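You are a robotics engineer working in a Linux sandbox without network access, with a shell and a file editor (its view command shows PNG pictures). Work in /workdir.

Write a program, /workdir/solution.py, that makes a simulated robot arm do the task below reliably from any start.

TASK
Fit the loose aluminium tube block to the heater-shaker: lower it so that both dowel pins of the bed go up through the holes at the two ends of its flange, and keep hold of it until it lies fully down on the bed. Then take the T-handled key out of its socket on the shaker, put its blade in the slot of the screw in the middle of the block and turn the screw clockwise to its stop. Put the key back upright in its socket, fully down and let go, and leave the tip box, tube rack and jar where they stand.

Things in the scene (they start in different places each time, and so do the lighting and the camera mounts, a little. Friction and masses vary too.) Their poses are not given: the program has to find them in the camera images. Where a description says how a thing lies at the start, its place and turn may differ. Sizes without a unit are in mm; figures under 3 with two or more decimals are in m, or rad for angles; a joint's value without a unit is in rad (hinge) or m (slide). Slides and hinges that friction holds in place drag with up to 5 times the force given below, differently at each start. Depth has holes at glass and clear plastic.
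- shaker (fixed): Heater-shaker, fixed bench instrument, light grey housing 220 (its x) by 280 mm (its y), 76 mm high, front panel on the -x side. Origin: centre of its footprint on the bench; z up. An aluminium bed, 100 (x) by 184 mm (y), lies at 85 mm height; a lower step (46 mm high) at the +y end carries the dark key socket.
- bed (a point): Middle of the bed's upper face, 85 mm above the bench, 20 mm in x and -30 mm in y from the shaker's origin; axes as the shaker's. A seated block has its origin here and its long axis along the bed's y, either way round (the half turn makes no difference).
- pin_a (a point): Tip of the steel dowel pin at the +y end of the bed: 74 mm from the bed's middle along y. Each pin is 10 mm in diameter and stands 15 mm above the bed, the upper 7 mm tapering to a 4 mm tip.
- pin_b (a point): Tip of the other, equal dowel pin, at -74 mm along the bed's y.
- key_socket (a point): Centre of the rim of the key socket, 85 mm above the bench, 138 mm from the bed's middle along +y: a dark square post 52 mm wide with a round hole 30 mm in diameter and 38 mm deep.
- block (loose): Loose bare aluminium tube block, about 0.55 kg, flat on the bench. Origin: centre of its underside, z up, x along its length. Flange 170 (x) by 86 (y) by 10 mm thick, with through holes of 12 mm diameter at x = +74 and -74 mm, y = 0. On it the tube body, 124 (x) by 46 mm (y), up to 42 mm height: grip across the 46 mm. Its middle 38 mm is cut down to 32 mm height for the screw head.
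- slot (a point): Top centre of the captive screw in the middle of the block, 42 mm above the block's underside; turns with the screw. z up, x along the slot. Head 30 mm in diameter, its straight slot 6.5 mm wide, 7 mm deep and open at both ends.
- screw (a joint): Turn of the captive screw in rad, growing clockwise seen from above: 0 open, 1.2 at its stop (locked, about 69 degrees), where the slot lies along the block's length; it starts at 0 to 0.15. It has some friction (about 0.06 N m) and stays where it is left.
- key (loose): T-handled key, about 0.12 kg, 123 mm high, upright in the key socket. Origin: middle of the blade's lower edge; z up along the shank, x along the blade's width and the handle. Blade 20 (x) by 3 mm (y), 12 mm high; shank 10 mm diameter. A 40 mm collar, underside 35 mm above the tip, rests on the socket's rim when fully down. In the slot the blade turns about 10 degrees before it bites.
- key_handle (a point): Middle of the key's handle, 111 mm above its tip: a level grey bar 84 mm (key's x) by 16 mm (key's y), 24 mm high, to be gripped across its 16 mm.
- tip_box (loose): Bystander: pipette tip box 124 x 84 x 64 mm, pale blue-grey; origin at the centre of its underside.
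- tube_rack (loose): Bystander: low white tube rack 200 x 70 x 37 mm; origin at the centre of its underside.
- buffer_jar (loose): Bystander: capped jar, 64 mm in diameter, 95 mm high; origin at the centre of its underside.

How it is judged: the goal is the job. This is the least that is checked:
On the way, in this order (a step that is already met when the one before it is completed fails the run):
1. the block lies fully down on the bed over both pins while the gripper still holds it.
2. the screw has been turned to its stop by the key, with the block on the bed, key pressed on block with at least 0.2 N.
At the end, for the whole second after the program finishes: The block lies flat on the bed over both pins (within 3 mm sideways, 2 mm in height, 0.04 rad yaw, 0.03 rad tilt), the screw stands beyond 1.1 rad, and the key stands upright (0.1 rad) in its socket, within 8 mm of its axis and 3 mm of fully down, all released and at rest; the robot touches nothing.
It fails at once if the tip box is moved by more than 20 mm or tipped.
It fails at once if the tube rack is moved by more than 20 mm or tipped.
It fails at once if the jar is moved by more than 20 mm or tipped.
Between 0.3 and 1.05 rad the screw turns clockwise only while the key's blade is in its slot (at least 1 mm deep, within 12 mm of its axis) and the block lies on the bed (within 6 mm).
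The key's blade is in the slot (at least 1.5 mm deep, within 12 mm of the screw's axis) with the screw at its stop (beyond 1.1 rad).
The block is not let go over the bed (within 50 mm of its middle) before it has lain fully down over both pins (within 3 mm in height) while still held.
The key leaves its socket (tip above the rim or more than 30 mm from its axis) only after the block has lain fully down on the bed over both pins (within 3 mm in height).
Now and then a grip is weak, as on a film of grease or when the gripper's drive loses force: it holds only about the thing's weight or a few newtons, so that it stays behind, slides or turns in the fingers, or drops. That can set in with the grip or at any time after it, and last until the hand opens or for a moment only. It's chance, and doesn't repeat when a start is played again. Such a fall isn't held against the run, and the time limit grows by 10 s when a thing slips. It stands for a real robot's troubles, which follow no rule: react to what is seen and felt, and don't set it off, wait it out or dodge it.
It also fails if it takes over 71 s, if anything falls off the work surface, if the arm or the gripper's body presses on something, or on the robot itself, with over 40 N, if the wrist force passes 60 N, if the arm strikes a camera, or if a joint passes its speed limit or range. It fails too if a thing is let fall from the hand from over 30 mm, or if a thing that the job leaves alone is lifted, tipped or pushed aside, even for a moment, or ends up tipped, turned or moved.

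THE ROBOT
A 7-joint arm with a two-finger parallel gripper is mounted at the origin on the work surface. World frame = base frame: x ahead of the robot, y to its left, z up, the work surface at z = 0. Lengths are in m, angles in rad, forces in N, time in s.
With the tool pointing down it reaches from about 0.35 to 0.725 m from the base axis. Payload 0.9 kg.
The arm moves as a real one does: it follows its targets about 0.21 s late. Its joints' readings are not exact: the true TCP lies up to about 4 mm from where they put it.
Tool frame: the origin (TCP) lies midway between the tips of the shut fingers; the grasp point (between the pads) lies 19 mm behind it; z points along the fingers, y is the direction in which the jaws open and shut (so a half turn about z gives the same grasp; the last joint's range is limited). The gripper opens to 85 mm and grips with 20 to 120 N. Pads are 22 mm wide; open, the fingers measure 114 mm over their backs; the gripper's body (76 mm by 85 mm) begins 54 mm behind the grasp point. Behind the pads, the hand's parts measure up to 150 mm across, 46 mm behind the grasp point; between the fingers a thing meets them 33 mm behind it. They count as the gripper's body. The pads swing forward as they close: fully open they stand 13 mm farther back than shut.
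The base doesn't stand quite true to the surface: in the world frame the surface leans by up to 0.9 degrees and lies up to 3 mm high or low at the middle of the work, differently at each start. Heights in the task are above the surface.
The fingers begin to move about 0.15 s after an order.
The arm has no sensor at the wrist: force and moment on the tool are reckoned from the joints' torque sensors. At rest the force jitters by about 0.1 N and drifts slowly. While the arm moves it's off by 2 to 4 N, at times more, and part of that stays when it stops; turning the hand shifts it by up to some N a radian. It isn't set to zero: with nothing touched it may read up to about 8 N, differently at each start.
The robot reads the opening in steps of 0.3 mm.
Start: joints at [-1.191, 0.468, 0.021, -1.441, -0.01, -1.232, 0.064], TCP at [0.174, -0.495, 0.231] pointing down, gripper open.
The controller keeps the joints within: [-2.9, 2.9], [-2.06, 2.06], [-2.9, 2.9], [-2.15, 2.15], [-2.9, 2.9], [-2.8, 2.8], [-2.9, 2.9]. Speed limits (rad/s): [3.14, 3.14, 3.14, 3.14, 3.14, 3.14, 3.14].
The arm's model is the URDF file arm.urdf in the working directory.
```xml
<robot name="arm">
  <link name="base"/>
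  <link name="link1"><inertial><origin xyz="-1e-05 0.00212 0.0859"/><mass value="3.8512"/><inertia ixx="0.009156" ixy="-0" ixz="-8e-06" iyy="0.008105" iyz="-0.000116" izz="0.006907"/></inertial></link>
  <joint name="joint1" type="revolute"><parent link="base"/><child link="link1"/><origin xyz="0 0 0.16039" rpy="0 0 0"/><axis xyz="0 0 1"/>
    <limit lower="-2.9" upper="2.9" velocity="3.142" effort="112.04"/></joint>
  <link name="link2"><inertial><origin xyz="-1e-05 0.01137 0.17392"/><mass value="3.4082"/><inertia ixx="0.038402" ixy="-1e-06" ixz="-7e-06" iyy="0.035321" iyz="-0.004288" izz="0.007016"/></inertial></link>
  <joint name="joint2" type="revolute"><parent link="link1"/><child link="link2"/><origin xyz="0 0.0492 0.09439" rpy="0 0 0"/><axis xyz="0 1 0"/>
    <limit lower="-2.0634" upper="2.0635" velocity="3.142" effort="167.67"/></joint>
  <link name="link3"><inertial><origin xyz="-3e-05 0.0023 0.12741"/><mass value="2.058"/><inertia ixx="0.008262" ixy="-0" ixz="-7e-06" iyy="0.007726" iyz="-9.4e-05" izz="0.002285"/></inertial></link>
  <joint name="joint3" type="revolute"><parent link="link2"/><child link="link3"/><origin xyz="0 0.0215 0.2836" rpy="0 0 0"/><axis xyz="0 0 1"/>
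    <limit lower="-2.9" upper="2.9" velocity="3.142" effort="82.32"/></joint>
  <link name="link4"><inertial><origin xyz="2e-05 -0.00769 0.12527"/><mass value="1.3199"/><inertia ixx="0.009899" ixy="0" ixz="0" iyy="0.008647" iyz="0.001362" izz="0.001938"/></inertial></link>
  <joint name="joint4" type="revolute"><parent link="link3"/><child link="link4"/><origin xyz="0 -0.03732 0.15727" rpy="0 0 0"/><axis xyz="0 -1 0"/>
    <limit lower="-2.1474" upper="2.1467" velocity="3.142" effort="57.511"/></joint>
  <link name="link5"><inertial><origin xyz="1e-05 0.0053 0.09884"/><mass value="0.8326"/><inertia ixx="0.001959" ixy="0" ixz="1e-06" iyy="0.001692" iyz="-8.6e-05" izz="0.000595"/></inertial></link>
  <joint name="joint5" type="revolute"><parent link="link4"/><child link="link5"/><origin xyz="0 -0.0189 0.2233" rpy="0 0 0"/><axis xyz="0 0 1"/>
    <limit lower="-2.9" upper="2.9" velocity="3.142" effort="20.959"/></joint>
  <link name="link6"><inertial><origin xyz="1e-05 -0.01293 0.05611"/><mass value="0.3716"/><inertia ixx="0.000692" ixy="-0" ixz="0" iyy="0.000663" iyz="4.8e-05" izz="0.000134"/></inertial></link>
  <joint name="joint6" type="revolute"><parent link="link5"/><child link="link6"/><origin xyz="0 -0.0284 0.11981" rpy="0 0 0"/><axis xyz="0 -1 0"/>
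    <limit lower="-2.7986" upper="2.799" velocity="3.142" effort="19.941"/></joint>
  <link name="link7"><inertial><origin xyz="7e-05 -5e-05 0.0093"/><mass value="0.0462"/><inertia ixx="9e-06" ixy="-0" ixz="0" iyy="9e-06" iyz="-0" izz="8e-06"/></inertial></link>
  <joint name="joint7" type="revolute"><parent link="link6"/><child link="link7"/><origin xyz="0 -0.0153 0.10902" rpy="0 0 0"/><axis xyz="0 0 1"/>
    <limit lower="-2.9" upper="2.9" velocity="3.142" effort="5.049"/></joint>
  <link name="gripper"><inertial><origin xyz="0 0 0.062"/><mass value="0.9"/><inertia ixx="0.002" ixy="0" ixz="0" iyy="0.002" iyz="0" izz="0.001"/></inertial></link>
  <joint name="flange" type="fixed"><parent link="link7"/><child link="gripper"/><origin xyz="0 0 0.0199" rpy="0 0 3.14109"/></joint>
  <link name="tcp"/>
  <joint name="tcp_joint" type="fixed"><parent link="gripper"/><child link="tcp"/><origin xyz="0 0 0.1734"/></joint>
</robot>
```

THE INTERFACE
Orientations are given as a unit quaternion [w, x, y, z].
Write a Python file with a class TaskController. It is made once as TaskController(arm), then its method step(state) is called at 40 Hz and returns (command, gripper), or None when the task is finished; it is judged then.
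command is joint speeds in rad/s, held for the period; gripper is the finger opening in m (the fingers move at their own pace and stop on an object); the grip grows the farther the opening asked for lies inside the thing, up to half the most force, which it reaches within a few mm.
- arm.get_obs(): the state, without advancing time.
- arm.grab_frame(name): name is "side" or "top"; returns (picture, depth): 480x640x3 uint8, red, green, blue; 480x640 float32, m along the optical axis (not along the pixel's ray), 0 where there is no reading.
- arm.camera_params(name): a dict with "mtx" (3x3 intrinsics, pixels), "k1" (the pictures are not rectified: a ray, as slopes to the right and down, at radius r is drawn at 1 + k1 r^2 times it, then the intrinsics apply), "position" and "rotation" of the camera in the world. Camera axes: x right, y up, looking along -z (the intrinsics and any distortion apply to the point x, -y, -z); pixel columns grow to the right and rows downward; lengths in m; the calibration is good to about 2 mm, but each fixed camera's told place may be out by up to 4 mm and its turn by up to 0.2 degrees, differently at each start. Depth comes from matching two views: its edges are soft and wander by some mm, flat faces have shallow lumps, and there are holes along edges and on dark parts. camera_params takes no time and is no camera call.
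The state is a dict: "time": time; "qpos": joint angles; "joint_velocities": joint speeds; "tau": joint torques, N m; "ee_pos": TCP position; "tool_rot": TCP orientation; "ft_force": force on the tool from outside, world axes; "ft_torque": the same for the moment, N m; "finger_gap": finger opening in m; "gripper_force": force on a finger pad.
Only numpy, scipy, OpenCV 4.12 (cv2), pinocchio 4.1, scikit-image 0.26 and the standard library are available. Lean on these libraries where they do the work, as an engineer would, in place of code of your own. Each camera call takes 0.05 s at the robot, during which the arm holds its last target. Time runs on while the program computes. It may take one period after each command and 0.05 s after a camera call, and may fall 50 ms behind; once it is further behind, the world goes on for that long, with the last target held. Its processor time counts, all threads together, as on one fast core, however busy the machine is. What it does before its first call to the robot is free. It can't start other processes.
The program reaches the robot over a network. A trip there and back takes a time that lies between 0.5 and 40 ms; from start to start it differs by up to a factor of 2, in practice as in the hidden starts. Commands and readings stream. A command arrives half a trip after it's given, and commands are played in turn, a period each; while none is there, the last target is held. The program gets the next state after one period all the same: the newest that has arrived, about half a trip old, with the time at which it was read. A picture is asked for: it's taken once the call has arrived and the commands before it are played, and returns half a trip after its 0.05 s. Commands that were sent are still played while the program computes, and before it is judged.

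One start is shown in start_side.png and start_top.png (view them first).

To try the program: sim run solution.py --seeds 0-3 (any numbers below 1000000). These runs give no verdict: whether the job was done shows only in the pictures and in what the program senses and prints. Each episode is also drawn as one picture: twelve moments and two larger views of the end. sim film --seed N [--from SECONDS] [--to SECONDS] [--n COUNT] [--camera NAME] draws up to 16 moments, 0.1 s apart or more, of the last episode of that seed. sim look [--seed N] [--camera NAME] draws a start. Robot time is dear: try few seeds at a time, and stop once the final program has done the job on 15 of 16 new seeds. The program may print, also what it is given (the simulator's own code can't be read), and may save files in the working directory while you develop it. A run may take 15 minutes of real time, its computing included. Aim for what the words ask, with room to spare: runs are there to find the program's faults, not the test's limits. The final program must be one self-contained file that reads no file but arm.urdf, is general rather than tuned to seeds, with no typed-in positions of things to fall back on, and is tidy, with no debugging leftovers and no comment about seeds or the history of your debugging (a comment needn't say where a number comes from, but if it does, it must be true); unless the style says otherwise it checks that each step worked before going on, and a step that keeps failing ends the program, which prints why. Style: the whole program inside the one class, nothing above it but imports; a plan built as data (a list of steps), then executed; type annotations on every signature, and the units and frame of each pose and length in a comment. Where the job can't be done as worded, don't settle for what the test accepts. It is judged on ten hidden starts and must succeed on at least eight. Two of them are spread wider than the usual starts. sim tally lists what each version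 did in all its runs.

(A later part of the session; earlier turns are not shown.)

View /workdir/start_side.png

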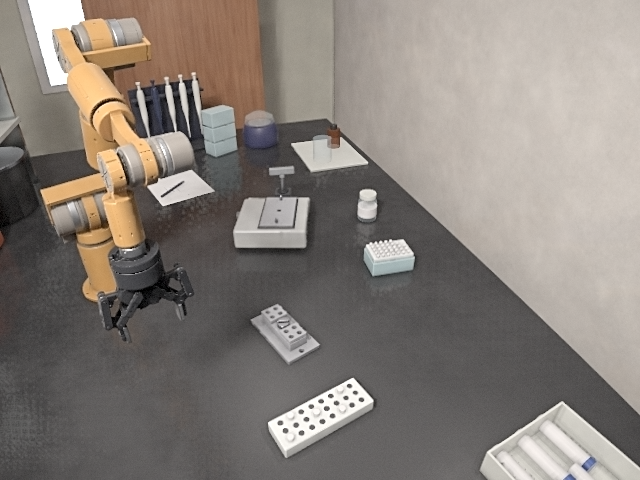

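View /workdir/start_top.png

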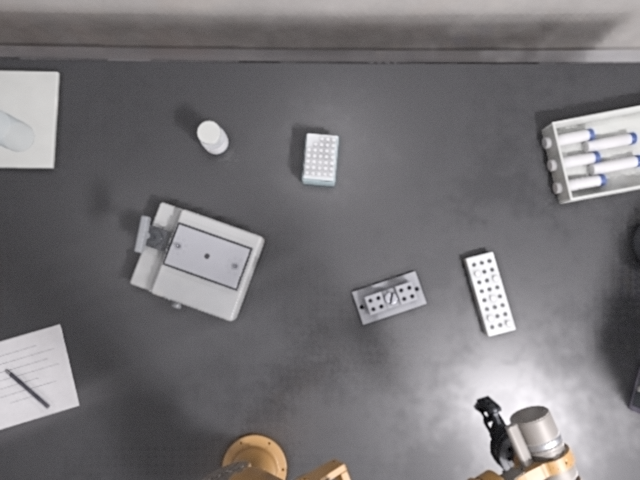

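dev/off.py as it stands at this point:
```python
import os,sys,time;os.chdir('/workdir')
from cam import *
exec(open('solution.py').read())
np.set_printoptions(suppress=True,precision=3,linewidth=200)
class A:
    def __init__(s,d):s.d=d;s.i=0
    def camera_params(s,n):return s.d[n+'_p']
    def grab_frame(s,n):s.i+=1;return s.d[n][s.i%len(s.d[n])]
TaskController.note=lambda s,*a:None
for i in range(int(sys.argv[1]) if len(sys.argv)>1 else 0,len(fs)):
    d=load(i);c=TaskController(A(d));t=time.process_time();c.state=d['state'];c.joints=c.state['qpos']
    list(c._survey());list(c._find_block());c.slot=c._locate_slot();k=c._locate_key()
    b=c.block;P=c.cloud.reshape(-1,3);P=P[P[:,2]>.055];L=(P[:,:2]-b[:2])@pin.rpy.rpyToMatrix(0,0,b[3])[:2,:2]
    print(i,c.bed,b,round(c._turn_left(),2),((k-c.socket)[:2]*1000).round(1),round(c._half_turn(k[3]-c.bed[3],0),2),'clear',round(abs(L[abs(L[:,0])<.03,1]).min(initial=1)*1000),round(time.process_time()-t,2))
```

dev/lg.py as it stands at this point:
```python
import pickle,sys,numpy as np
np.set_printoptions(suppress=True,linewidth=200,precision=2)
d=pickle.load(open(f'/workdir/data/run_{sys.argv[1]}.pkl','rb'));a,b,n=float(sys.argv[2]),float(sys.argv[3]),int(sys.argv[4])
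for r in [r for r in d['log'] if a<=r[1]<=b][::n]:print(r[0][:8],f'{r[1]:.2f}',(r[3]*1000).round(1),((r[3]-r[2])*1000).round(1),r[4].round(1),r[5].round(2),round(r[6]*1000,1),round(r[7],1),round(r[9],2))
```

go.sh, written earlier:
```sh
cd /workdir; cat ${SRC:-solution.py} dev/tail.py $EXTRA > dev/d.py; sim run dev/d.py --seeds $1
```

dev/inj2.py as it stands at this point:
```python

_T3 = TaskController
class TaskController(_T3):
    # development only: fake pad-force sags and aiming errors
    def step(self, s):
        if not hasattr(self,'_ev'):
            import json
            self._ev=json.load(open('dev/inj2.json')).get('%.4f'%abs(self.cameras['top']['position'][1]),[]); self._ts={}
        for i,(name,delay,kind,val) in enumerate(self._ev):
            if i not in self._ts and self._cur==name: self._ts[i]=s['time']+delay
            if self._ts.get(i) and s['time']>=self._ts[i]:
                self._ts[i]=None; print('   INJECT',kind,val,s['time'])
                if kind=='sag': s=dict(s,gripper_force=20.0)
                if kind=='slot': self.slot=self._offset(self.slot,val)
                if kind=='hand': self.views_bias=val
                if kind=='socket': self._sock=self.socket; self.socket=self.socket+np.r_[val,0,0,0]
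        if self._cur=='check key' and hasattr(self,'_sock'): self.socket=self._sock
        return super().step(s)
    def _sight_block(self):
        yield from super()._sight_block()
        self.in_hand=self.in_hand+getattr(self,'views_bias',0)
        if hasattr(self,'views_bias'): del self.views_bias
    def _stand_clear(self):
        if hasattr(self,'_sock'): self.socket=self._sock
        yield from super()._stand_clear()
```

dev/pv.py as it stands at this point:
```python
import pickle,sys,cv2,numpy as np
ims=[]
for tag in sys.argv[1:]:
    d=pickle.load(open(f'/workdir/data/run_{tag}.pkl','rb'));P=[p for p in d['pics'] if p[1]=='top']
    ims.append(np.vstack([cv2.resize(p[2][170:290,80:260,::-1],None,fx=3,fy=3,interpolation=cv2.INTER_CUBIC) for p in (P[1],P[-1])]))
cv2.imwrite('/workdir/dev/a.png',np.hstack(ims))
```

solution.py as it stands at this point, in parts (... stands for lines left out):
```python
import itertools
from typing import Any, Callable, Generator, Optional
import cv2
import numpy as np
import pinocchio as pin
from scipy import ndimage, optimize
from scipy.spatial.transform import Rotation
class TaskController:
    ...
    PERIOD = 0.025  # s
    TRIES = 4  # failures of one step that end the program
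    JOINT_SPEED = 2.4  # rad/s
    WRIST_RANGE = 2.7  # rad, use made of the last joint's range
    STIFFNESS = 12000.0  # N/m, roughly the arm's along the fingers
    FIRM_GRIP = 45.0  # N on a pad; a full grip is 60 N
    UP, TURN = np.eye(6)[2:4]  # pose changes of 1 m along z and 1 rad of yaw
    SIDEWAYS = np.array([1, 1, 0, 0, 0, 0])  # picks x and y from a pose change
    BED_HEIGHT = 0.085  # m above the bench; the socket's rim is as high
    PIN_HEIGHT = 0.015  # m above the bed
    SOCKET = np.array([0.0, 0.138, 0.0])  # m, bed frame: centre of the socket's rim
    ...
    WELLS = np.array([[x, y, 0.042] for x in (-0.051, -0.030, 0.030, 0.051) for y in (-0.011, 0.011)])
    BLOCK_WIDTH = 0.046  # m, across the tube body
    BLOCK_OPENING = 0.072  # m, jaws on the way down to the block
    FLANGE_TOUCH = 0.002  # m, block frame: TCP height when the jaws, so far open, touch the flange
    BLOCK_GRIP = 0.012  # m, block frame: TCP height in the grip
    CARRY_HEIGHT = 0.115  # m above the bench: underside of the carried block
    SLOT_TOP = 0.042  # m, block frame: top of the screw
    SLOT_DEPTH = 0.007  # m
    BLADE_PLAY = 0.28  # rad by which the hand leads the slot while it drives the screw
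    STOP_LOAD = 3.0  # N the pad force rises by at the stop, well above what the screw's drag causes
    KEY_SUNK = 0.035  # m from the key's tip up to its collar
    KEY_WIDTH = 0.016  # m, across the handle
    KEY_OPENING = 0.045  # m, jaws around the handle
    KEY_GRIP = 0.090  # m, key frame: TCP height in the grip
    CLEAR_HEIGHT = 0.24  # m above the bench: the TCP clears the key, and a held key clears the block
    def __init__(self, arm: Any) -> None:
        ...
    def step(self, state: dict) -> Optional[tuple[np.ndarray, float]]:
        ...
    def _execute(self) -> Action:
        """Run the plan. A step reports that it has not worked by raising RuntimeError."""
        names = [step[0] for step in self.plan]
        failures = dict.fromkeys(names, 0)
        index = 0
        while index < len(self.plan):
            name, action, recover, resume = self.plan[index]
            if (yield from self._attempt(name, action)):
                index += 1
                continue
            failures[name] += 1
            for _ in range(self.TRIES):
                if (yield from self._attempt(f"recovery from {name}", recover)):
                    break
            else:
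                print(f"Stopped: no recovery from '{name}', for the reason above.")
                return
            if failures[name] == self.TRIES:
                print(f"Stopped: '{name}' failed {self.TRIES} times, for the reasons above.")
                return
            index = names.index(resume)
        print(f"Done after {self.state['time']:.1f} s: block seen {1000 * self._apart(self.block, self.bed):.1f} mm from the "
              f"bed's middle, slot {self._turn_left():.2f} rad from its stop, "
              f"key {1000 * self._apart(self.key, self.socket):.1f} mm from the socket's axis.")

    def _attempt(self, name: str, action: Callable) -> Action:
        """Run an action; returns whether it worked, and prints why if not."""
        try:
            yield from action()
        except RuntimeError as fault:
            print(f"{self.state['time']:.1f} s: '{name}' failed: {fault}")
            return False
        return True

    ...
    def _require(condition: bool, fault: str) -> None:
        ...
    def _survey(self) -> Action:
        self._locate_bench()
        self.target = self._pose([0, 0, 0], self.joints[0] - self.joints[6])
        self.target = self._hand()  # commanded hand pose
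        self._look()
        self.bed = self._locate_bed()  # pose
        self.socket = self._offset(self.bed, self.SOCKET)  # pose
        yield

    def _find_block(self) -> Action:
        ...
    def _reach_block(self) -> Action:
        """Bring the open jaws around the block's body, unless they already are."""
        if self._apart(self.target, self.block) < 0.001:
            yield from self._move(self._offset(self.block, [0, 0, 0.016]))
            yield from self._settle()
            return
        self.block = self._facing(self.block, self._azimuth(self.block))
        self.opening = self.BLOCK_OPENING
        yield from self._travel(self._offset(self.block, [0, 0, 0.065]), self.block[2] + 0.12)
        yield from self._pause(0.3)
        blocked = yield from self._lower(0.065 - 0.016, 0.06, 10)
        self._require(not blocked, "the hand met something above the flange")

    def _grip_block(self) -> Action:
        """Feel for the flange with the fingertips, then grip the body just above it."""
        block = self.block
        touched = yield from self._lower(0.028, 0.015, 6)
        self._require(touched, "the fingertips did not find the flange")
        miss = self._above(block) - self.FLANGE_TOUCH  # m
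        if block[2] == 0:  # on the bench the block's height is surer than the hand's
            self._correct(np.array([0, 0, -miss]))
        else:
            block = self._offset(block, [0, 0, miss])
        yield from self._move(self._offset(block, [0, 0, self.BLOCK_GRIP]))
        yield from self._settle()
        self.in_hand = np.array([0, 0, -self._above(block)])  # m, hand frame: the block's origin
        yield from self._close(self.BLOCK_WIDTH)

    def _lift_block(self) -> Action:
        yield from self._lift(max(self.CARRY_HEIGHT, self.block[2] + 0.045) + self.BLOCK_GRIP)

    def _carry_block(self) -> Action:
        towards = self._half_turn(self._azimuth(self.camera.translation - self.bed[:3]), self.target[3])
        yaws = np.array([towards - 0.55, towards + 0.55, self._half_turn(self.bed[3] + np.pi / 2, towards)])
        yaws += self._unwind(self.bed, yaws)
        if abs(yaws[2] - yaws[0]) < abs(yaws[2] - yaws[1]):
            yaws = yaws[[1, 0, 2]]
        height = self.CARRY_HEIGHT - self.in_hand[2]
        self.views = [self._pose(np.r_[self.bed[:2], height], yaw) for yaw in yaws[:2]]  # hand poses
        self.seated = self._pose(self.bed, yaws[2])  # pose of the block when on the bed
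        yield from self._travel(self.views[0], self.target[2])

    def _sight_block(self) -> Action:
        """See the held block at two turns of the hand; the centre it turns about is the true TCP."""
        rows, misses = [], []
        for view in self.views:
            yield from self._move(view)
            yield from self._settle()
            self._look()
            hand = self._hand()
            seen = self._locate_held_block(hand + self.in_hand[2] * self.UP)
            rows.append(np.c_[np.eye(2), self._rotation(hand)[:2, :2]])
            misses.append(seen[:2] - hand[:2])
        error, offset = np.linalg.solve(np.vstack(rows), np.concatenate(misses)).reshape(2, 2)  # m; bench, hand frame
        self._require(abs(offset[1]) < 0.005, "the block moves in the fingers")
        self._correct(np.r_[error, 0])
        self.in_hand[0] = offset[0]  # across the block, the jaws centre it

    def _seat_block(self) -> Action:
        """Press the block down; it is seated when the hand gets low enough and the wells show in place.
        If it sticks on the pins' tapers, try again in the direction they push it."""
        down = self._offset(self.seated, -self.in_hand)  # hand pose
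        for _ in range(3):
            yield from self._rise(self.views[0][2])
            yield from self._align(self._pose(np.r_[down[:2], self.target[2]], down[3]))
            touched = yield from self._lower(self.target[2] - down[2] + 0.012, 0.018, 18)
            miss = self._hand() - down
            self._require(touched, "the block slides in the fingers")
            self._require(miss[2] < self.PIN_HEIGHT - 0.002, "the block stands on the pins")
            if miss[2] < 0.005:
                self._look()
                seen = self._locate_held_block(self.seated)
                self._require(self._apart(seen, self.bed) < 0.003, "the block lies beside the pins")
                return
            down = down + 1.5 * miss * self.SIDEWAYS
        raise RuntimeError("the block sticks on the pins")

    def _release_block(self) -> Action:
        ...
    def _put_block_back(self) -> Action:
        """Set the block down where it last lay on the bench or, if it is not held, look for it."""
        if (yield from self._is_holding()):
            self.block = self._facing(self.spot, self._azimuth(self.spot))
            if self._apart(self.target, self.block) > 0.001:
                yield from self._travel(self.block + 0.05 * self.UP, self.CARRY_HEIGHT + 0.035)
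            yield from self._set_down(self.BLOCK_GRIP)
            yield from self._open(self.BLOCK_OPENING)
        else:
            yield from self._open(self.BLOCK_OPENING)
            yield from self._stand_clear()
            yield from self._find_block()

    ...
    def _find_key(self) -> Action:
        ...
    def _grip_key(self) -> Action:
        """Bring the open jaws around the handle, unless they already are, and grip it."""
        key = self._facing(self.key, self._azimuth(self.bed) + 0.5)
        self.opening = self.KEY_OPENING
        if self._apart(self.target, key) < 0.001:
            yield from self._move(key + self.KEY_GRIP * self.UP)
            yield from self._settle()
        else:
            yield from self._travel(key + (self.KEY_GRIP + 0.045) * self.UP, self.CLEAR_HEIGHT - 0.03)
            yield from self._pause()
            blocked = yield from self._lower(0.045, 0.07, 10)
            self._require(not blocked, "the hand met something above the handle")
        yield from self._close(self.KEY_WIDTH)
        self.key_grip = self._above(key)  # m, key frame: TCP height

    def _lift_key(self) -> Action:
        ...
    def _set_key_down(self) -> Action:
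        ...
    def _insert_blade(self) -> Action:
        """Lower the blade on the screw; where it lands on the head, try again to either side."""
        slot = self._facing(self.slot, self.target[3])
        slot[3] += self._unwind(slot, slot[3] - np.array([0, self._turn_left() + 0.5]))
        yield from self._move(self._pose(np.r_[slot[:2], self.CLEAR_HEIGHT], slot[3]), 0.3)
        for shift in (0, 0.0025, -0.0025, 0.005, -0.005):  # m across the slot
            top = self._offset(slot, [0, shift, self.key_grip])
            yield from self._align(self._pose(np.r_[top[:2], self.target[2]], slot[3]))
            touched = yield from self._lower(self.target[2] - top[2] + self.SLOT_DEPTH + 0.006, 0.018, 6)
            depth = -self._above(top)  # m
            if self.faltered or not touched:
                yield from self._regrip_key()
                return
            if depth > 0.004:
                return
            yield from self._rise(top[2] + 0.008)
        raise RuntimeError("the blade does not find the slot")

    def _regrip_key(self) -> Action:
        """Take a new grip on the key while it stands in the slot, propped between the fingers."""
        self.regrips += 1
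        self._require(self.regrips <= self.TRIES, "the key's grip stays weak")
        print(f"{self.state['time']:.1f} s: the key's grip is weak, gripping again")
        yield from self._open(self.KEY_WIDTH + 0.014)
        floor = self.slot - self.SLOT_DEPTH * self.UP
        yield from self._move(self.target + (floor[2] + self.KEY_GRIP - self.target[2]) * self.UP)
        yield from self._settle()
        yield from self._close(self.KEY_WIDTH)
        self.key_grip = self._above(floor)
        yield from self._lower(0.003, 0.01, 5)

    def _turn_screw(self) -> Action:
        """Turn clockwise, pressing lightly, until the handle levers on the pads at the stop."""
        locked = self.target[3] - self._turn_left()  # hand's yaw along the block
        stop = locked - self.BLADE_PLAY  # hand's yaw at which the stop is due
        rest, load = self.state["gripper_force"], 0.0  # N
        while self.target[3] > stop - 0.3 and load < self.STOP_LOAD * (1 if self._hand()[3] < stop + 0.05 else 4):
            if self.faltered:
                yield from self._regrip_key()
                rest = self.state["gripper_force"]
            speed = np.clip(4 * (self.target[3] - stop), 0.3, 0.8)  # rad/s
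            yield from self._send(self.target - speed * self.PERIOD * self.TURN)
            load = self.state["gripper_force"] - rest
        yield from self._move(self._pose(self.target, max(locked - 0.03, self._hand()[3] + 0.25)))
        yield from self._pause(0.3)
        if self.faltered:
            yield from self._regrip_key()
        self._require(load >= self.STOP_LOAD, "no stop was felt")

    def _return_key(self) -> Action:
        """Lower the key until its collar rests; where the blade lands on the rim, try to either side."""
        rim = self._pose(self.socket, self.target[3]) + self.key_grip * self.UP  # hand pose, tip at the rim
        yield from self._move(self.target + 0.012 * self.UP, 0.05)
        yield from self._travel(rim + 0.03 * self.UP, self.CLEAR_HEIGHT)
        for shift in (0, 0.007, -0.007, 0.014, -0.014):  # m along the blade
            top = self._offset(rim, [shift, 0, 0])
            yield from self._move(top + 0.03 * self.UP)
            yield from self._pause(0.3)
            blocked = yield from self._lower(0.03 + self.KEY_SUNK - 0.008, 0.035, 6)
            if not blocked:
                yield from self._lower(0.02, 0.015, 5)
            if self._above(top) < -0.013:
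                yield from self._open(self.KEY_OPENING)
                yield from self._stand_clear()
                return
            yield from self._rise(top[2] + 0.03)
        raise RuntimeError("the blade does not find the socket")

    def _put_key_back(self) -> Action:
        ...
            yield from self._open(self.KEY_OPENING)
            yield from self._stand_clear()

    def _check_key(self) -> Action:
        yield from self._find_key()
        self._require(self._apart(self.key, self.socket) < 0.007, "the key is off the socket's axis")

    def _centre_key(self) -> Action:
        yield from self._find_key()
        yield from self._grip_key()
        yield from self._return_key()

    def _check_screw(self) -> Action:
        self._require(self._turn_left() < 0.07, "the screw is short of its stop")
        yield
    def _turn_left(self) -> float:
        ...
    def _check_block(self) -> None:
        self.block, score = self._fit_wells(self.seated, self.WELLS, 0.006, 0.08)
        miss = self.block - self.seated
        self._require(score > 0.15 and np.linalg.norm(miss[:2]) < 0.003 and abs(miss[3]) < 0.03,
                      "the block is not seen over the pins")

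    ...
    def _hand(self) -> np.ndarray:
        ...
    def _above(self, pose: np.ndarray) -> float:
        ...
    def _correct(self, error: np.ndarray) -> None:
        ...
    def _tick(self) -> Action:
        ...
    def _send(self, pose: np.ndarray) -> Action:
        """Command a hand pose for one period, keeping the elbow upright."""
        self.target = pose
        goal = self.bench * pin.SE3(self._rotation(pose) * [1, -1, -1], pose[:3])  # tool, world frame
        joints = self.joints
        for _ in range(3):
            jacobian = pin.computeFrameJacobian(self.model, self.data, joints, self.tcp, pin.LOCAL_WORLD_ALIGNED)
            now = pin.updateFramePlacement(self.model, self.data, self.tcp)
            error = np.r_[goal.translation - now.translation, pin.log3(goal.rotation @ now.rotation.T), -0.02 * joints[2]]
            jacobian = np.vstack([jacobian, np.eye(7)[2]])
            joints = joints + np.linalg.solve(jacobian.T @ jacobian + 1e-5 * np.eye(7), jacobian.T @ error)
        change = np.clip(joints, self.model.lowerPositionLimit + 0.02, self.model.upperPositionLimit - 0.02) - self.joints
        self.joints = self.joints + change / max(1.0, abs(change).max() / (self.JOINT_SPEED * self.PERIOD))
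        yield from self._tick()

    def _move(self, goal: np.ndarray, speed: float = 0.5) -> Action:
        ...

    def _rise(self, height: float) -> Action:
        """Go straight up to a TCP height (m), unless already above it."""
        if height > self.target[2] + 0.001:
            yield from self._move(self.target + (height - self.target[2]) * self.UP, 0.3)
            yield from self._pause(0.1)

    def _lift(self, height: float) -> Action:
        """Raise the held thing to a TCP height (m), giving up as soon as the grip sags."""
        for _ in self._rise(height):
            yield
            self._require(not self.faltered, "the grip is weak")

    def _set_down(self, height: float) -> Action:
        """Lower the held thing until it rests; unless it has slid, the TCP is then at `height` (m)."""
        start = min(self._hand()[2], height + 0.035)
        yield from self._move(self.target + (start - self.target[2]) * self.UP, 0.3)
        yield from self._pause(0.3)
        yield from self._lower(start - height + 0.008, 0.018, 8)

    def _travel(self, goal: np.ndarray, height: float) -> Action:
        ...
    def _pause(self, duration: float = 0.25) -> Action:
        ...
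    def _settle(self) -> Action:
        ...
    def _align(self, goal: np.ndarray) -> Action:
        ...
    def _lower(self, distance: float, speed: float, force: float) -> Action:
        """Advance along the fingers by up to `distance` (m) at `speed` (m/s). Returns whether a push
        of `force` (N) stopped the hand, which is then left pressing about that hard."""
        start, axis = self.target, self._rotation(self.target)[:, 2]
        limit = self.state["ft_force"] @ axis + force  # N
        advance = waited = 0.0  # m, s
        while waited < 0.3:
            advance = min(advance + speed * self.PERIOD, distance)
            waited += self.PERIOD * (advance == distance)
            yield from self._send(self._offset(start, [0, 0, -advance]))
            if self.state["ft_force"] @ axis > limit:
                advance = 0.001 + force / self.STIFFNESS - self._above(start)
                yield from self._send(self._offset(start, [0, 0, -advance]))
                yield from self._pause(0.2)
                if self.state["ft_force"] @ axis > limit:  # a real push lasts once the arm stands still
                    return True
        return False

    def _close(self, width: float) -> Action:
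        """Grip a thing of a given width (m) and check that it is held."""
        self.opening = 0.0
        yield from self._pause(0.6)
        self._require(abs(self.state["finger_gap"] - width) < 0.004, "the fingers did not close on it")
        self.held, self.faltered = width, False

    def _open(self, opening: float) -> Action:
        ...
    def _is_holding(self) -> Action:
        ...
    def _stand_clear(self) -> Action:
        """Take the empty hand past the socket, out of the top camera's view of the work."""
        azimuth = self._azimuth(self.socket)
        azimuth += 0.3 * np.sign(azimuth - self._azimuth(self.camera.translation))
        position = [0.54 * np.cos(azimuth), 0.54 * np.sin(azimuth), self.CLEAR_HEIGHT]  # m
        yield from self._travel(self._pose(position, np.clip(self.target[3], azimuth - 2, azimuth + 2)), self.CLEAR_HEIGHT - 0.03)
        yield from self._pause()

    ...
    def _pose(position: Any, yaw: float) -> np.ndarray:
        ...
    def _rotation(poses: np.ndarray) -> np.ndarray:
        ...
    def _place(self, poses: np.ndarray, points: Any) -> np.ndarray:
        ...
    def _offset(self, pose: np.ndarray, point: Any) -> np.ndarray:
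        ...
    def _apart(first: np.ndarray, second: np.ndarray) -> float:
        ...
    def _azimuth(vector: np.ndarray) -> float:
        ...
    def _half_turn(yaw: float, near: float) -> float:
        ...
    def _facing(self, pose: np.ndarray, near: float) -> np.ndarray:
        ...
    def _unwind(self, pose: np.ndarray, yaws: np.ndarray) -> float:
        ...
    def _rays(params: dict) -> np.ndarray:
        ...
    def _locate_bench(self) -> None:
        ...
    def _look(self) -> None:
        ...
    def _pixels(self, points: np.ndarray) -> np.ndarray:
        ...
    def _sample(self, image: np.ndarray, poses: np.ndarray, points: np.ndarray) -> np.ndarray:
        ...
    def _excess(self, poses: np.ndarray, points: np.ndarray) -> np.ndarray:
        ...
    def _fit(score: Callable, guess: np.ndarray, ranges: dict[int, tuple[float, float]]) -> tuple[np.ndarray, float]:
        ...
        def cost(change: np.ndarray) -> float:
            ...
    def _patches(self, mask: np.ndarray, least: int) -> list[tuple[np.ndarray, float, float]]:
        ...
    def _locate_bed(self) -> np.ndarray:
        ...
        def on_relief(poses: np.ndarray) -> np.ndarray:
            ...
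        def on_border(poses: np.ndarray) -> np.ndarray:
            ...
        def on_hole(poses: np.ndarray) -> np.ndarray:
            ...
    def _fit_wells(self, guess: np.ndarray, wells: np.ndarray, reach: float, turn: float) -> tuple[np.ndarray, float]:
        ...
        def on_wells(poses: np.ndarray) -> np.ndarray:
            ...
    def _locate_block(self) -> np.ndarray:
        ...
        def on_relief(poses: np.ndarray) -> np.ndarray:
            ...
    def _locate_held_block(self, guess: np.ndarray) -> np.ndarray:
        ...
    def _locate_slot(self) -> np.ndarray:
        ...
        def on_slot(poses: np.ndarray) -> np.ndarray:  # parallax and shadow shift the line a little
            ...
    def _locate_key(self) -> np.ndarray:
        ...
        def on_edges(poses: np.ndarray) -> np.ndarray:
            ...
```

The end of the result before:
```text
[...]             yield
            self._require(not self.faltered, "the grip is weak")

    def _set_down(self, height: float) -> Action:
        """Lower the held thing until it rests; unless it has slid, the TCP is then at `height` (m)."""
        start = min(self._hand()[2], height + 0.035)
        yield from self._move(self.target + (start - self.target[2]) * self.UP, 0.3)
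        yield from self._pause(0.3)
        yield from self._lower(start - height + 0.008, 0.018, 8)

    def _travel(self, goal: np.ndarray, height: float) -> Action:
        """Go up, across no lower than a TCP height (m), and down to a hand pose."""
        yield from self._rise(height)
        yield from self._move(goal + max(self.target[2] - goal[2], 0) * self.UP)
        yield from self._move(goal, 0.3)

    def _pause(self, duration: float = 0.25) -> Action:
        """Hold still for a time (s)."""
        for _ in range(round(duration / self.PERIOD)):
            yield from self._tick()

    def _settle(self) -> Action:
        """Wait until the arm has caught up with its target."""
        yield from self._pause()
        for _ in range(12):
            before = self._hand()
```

```bash
cd /workdir; python - <<'E'
s=open('solution.py').read()
def rep(a,b):
    global s
    assert s.count(a)==1,a
    s=s.replace(a,b)
def between(a,b,new):
    global s
    i=s.index(a);j=s.index(b,i);s=s[:i]+new+s[j:]
between('        print(f"Done after','    def _attempt','''        print(f"Done after {self.state['time']:.1f} s. Seen at the end:",
              f"block {1000 * self._apart(self.block, self.bed):.1f} mm from the bed's middle,",
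              f"slot {self._turn_left():.2f} rad from its stop,",
              f"key {1000 * self._apart(self.key, self.socket):.1f} mm from the socket's axis.")

''')
between("        if self._apart(self.target, self.block) < 0.001:","    def _grip_block",'''        self.block = self._facing(self.block, self._azimuth(self.block))
        self.opening = self.BLOCK_OPENING
        yield from self._reach(self._offset(self.block, [0, 0, 0.016]), self.block[2] + 0.12)  # m: block, bench frame

''')
between('        """Bring the open jaws around the block',"        self.block = self._facing",'''        """Bring the open jaws around the block's body, with the fingertips short of the flange."""
''')
between('        """Bring the open jaws around the handle',"        yield from self._close(self.KEY_WIDTH)",'''        key = self._facing(self.key, self._azimuth(self.bed) + 0.5)  # leaves the wrist room to turn clockwise
        self.opening = self.KEY_OPENING
        yield from self._reach(key + self.KEY_GRIP * self.UP, self.CLEAR_HEIGHT - 0.03)
''')
rep('''    def _lift(self, height''','''    def _reach(self, goal: np.ndarray, height: float) -> Action:
        """Feel down along the fingers to a hand pose; unless already over it, first travel there
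        no lower than a TCP height (m)."""
        if self._apart(self.target, goal) > 0.001:
            yield from self._travel(self._offset(goal, [0, 0, 0.045]), height)  # m, hand frame
            yield from self._pause(0.3)
        distance = max(np.linalg.norm((self.target - goal)[:3]) * np.sign(self.target[2] - goal[2]), 0)  # m
        blocked = yield from self._lower(distance, 0.06, 10)
        self._require(not blocked, "the hand met something on the way down")

    def _lift(self, height''')
rep("max(np.linalg.norm((self.target - goal)[:3]) * np.sign(self.target[2] - goal[2]), 0)  # m","max((self.target - goal)[:3] @ self._rotation(goal)[:, 2], 0)  # m")
between('        limit = self.state["ft_force"]',"    def _close",'''        rest = self.state["ft_force"] @ axis  # N
        for elapsed in np.arange(self.PERIOD, distance / speed + 0.3, self.PERIOD):  # s, with time for the arm's lag
            yield from self._send(self._offset(start, [0, 0, -min(speed * elapsed, distance)]))
            if self.state["ft_force"] @ axis - rest > force:
                press = 0.001 + force / self.STIFFNESS  # m
                yield from self._send(self._offset(start, [0, 0, self._above(start) - press]))
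                yield from self._pause(0.2)
                if self.state["ft_force"] @ axis - rest > min(force, 10):  # a real push outlasts the motion
                    return True
        return False

''')
rep("which is then left pressing about that hard.","which is then left pressing.")
rep('''        self.target = self._pose([0, 0, 0], self.joints[0] - self.joints[6])
''','''        self.target = self._pose([0, 0, 0], self.joints[0] - self.joints[6])  # only tells _hand the half turn
''')
rep('''    def _carry_block(self) -> Action:
''','''    def _carry_block(self) -> Action:
        """Take the block above the bed, turned so that one end shows to the top camera."""
''')
rep('''        height = self.CARRY_HEIGHT - self.in_hand[2]
''','''        height = self.CARRY_HEIGHT - self.in_hand[2]  # m, TCP
''')
rep('''        error, offset = np.linalg.solve(np.vstack(rows), np.concatenate(misses)).reshape(2, 2)  # m; bench, hand frame
''','''        # m: the TCP's error in the bench frame, and the block's offset in the hand frame
        error, offset = np.linalg.solve(np.vstack(rows), np.concatenate(misses)).reshape(2, 2)
''')
rep("            miss = self._hand() - down\n","            miss = self._hand() - down  # pose change\n")
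rep("            top = self._offset(slot, [0, shift, self.key_grip])\n","            top = self._offset(slot, [0, shift, self.key_grip])  # hand pose, tip level with the screw's top\n")
rep("        floor = self.slot - self.SLOT_DEPTH * self.UP\n","        floor = self.slot - self.SLOT_DEPTH * self.UP  # pose\n")
rep("            top = self._offset(rim, [shift, 0, 0])\n","            top = self._offset(rim, [shift, 0, 0])  # hand pose\n")
rep("            if self._above(top) < -0.013:\n","            if self._above(top) < -0.013:  # m: in the hole, even if the key has slid in the fingers\n")
rep("        start = min(self._hand()[2], height + 0.035)\n","        start = min(self._hand()[2], height + 0.035)  # m, TCP height\n")
rep('''        while self.target[3] > stop - 0.3 and load < self.STOP_LOAD * (1 if self._hand()[3] < stop + 0.05 else 4):
''','''        while self.target[3] > stop - 0.3:
            if load >= self.STOP_LOAD * (1 if self._hand()[3] < stop + 0.05 else 4):  # early, only a jam counts
                break
''')
rep('''        yield from self._move(self._pose(self.target, max(locked''','''        # Turn back into the blade's play, so that it lifts out freely.
        yield from self._move(self._pose(self.target, max(locked''')
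rep('''    def _centre_key(self) -> Action:
''','''    def _centre_key(self) -> Action:
        """Take up a key that stands off the socket's axis and set it in again."""
''')
rep('''        miss = self.block - self.seated
        self._require(score > 0.15 and np.linalg.norm(miss[:2]) < 0.003 and abs(miss[3]) < 0.03,
                      "the block is not seen over the pins")
''','''        in_place = self._apart(self.block, self.bed) < 0.003 and abs(self.block[3] - self.seated[3]) < 0.03  # m, rad
        self._require(score > 0.15 and in_place, "the block is not seen over the pins")
''')
rep('''            error = np.r_[goal.translation - now.translation, pin.log3(goal.rotation @ now.rotation.T), -0.02 * joints[2]]
''','''            turn = pin.log3(goal.rotation @ now.rotation.T)
            error = np.r_[goal.translation - now.translation, turn, -0.02 * joints[2]]
''')
rep('''        change = np.clip(joints, self.model.lowerPositionLimit + 0.02, self.model.upperPositionLimit - 0.02) - self.joints
''','''        joints = np.clip(joints, self.model.lowerPositionLimit + 0.02, self.model.upperPositionLimit - 0.02)
        change = joints - self.joints
''')
rep('''        yield from self._travel(self._pose(position, np.clip(self.target[3], azimuth - 2, azimuth + 2)), self.CLEAR_HEIGHT - 0.03)
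''','''        yaw = np.clip(self.target[3], azimuth - 2, azimuth + 2)
        yield from self._travel(self._pose(position, yaw), self.CLEAR_HEIGHT - 0.03)
''')
open('solution.py','w').write(s)
E
awk 'length>120{print FILENAME": "FNR": "length}' solution.py; python dev/off.py | wc -l
python - <<'E'
s=open('/workdir/dev/inj2.py').read()
s=s.replace("if kind=='socket'","if kind=='block': self.block=self._offset(self.block,val); self.spot=self.block\n                if kind=='socket'")
open('/workdir/dev/inj2.py','w').write(s)
E
echo '{}' > dev/inj.json
echo '{"0.1442":[["find block",0,"block",[-0.009,0,0]],["turn screw",0,"socket",[0.0085,0,0]]],"0.1435":[["find block",0,"block",[-0.013,0,0]],["lift block",0.2,"sag",0],["lift key",0.3,"sag",0]]}' > dev/inj2.json
EXTRA="dev/inj2.py" sh dev/go.sh 3,5
```

```text
solution.py: 672: 127
solution.py: 673: 121
solution.py: 674: 121
solution.py: 701: 122
solution.py: 713: 126
52
seed 3: ran (38.38 s, 0.25 s of it while the program computed)
  peaks (forces smoothed over 0.04 s; joint_speed as a share of its limit): {'wrist_N': 26.97, 'joint_speed': 0.59}
  printed:
    [0.1] survey
    [0.5] find block
       INJECT block [-0.009, 0, 0] 0.7083
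    [0.7] reach block
    [4.2] grip block
    [7.2] lift block
    [8.0] carry block
    [9.4] sight block
    [11.6] seat block
    [15.0] release block
    [17.7] find key
    [18.1] grip key
    [21.3] lift key
    [22.1] insert blade
    [25.6] turn screw
       INJECT socket [0.0085, 0, 0] 25.65
    [29.4] return key
    [36.8] check key
    [37.0] check screw
    Done after 37.0 s. Seen at the end: block 0.7 mm from the bed's middle, slot -0.01 rad from its stop, key 2.2 mm from the socket's axis.
    saved 0.1442
seed 5: ran (57.9 s, 0.21 s of it while the program computed)
  peaks (forces smoothed over 0.04 s; joint_speed as a share of its limit): {'wrist_N': 22.13, 'joint_speed': 0.54}
  printed:
    [0.1] survey
    [0.5] find block
       INJECT block [-0.013, 0, 0] 0.7167
    [0.7] reach block
    [4.2] grip block
    [7.2] lift block
       INJECT sag 0 7.4667
       !!! weak 7.47 lift block 20.0 44.7
    7.5 s: 'lift block' failed: the grip is weak
       !!! weak ends 7.49 lift block 63.6 44.7
    [10.7] reach block
    [11.0] grip block
    [13.6] lift block
       !!! weak 13.69 lift block 27.2 45.3
    13.7 s: 'lift block' failed: the grip is weak
       !!! weak ends 13.72 lift block 18.1 45.6
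       !!! weak 13.97 lift block 14.0 45.6
       !!! weak ends 13.99 lift block 65.8 44.3
    [15.4] reach block
    [15.7] grip block
    [18.4] lift block
    [19.2] carry block
    [20.7] sight block
    [22.9] seat block
    [26.2] release block
    [28.9] find key
    [29.3] grip key
    [33.3] lift key
       INJECT sag 0 33.6417
       !!! weak 33.64 lift key 20.0 15.3
    33.7 s: 'lift key' failed: the grip is weak
       !!! weak ends 33.67 lift key 60.6 15.3
    [37.4] grip key
    [38.2] lift key
    [39.0] insert blade
       !!! weak 40.89 insert blade 31.7 15.6
       !!! weak ends 42.52 insert blade 63.3 15.3
    42.7 s: the key's grip is weak, gripping again
    [45.2] turn screw
    [48.8] return key
    [56.4] check key
    [56.5] check screw
    Done after 56.6 s. Seen at the end: block 1.0 mm from the bed's middle, slot 0.01 rad from its stop, key 0.3 mm from the socket's axis.
    saved 0.1435
seed 3 drawn, picture: /workdir/pics/film_78_3.png
seed 5 drawn, picture: /workdir/pics/film_78_5.png
2 run
```

```bash
cd /workdir; python dev/lg.py 0.1442 33.5 35 12; cat > dev/off3.py <<'E'
import os,sys,pickle;os.chdir('/workdir')
exec(open('solution.py').read())
np.set_printoptions(suppress=True,precision=3,linewidth=200)
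ims=[]
for tag in sys.argv[1:]:
  d=pickle.load(open(f'data/run_{tag}.pkl','rb'))
  class A:
    q=list(d['pics'][:4])+d['pics'][-2:]
    def camera_params(s,n):return d['cams'][n]
    def grab_frame(s,n):p=s.q.pop(0);return p[2],p[3]
  c=TaskController(A());c._locate_bench();c._look();c.bed=c._locate_bed();c.socket=c._offset(c.bed,c.SOCKET);c._look();k=c._locate_key()
  p=[p for p in c._patches(abs(c.cloud[...,2]-.165)<.025,60) if c._apart(p[0],c.socket)<.03][0]
  print(tag,c.socket,(k-c.socket)[:2]*1000,'depth',(p[0]-c.socket)[:2]*1000)
  u=c._pixels(c.socket[:3]);r0,c0=int(u[0])-30,int(u[1])-50
  im=cv2.resize(d['pics'][-1][2][r0:r0+60,c0:c0+75,::-1],None,fx=8,fy=8,interpolation=cv2.INTER_CUBIC)
  for pose,col in((k,(0,255,0)),(c._pose(c.socket-.035*c.UP,k[3]),(0,0,255))):
    q=c._pixels(c._place(pose,[[.042,.008,.123],[.042,-.008,.123],[-.042,-.008,.123],[-.042,.008,.123]]))
    cv2.polylines(im,[((q[::-1].T-[c0,r0]+.5)*8).astype(np.int32)],True,col,1)
  ims.append(im)
cv2.imwrite('dev/a.png',np.hstack(ims))
E
python dev/off3.py 0.1442 0.1435 0.1350 0.1491
```

View /workdir/dev/a.png

```text
return k 33.50 [  539.5   255.3   150.3 -1549.5     0.5    -1. ] [ 0.2  0.4  1.8  0.5  0.5 -1. ] [ 0.6 -1.2 -2.1] [-0.03 -0.04  0.03] 15.3 61.1 0.24
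return k 33.80 [  539.7   255.4   148.3 -1549.5     0.8    -1.6] [ 0.4  0.5  4.3  0.5  0.8 -1.6] [ 1.7 -0.1 -1.9] [ 0.03 -0.1   0.07] 15.3 61.1 0.27
return k 34.10 [  539.6   255.3   143.9 -1549.5     0.7    -1.3] [ 0.3  0.5  4.5  0.5  0.7 -1.3] [ 2.6  0.7 -1.7] [ 0.08 -0.17  0.1 ] 15.3 61.1 0.3
return k 34.40 [  539.7   255.3   140.8 -1549.3     0.5    -1.7] [ 0.4  0.5  1.4  0.8  0.5 -1.7] [-1.6  0.2 10.1] [-0.03  0.68  0.11] 15.3 62.7 0.28
return k 34.70 [  539.7   255.3   140.8 -1549.3     0.5    -1.7] [ 0.4  0.4  1.4  0.7  0.5 -1.7] [-1.7  0.2 10.9] [-0.03  0.73  0.11] 15.3 62.9 0.29
return k 35.00 [  539.9   255.4   140.1 -1549.3     0.7    -2.1] [ 0.5  0.5  0.2  0.8  0.7 -2.1] [2.5 0.5 0. ] [ 0.04 -0.16  0.1 ] 45.0 0.0 0.29
0.1442 [0.531 0.255 0.085 0.056 0.    0.   ] [1.4   1.689] depth [9.365 0.086]
0.1435 [ 0.605  0.299  0.085 -0.153  0.     0.   ] [ 0.341 -0.066] depth [0.11  1.418]
0.1350 [0.583 0.252 0.085 5.997 0.    0.   ] [1.828 0.245] depth [ -3.421 -12.433]
0.1491 [ 0.625  0.27   0.085 -0.297  0.     0.   ] [1.126 1.87 ] depth [3.388 3.321]
```

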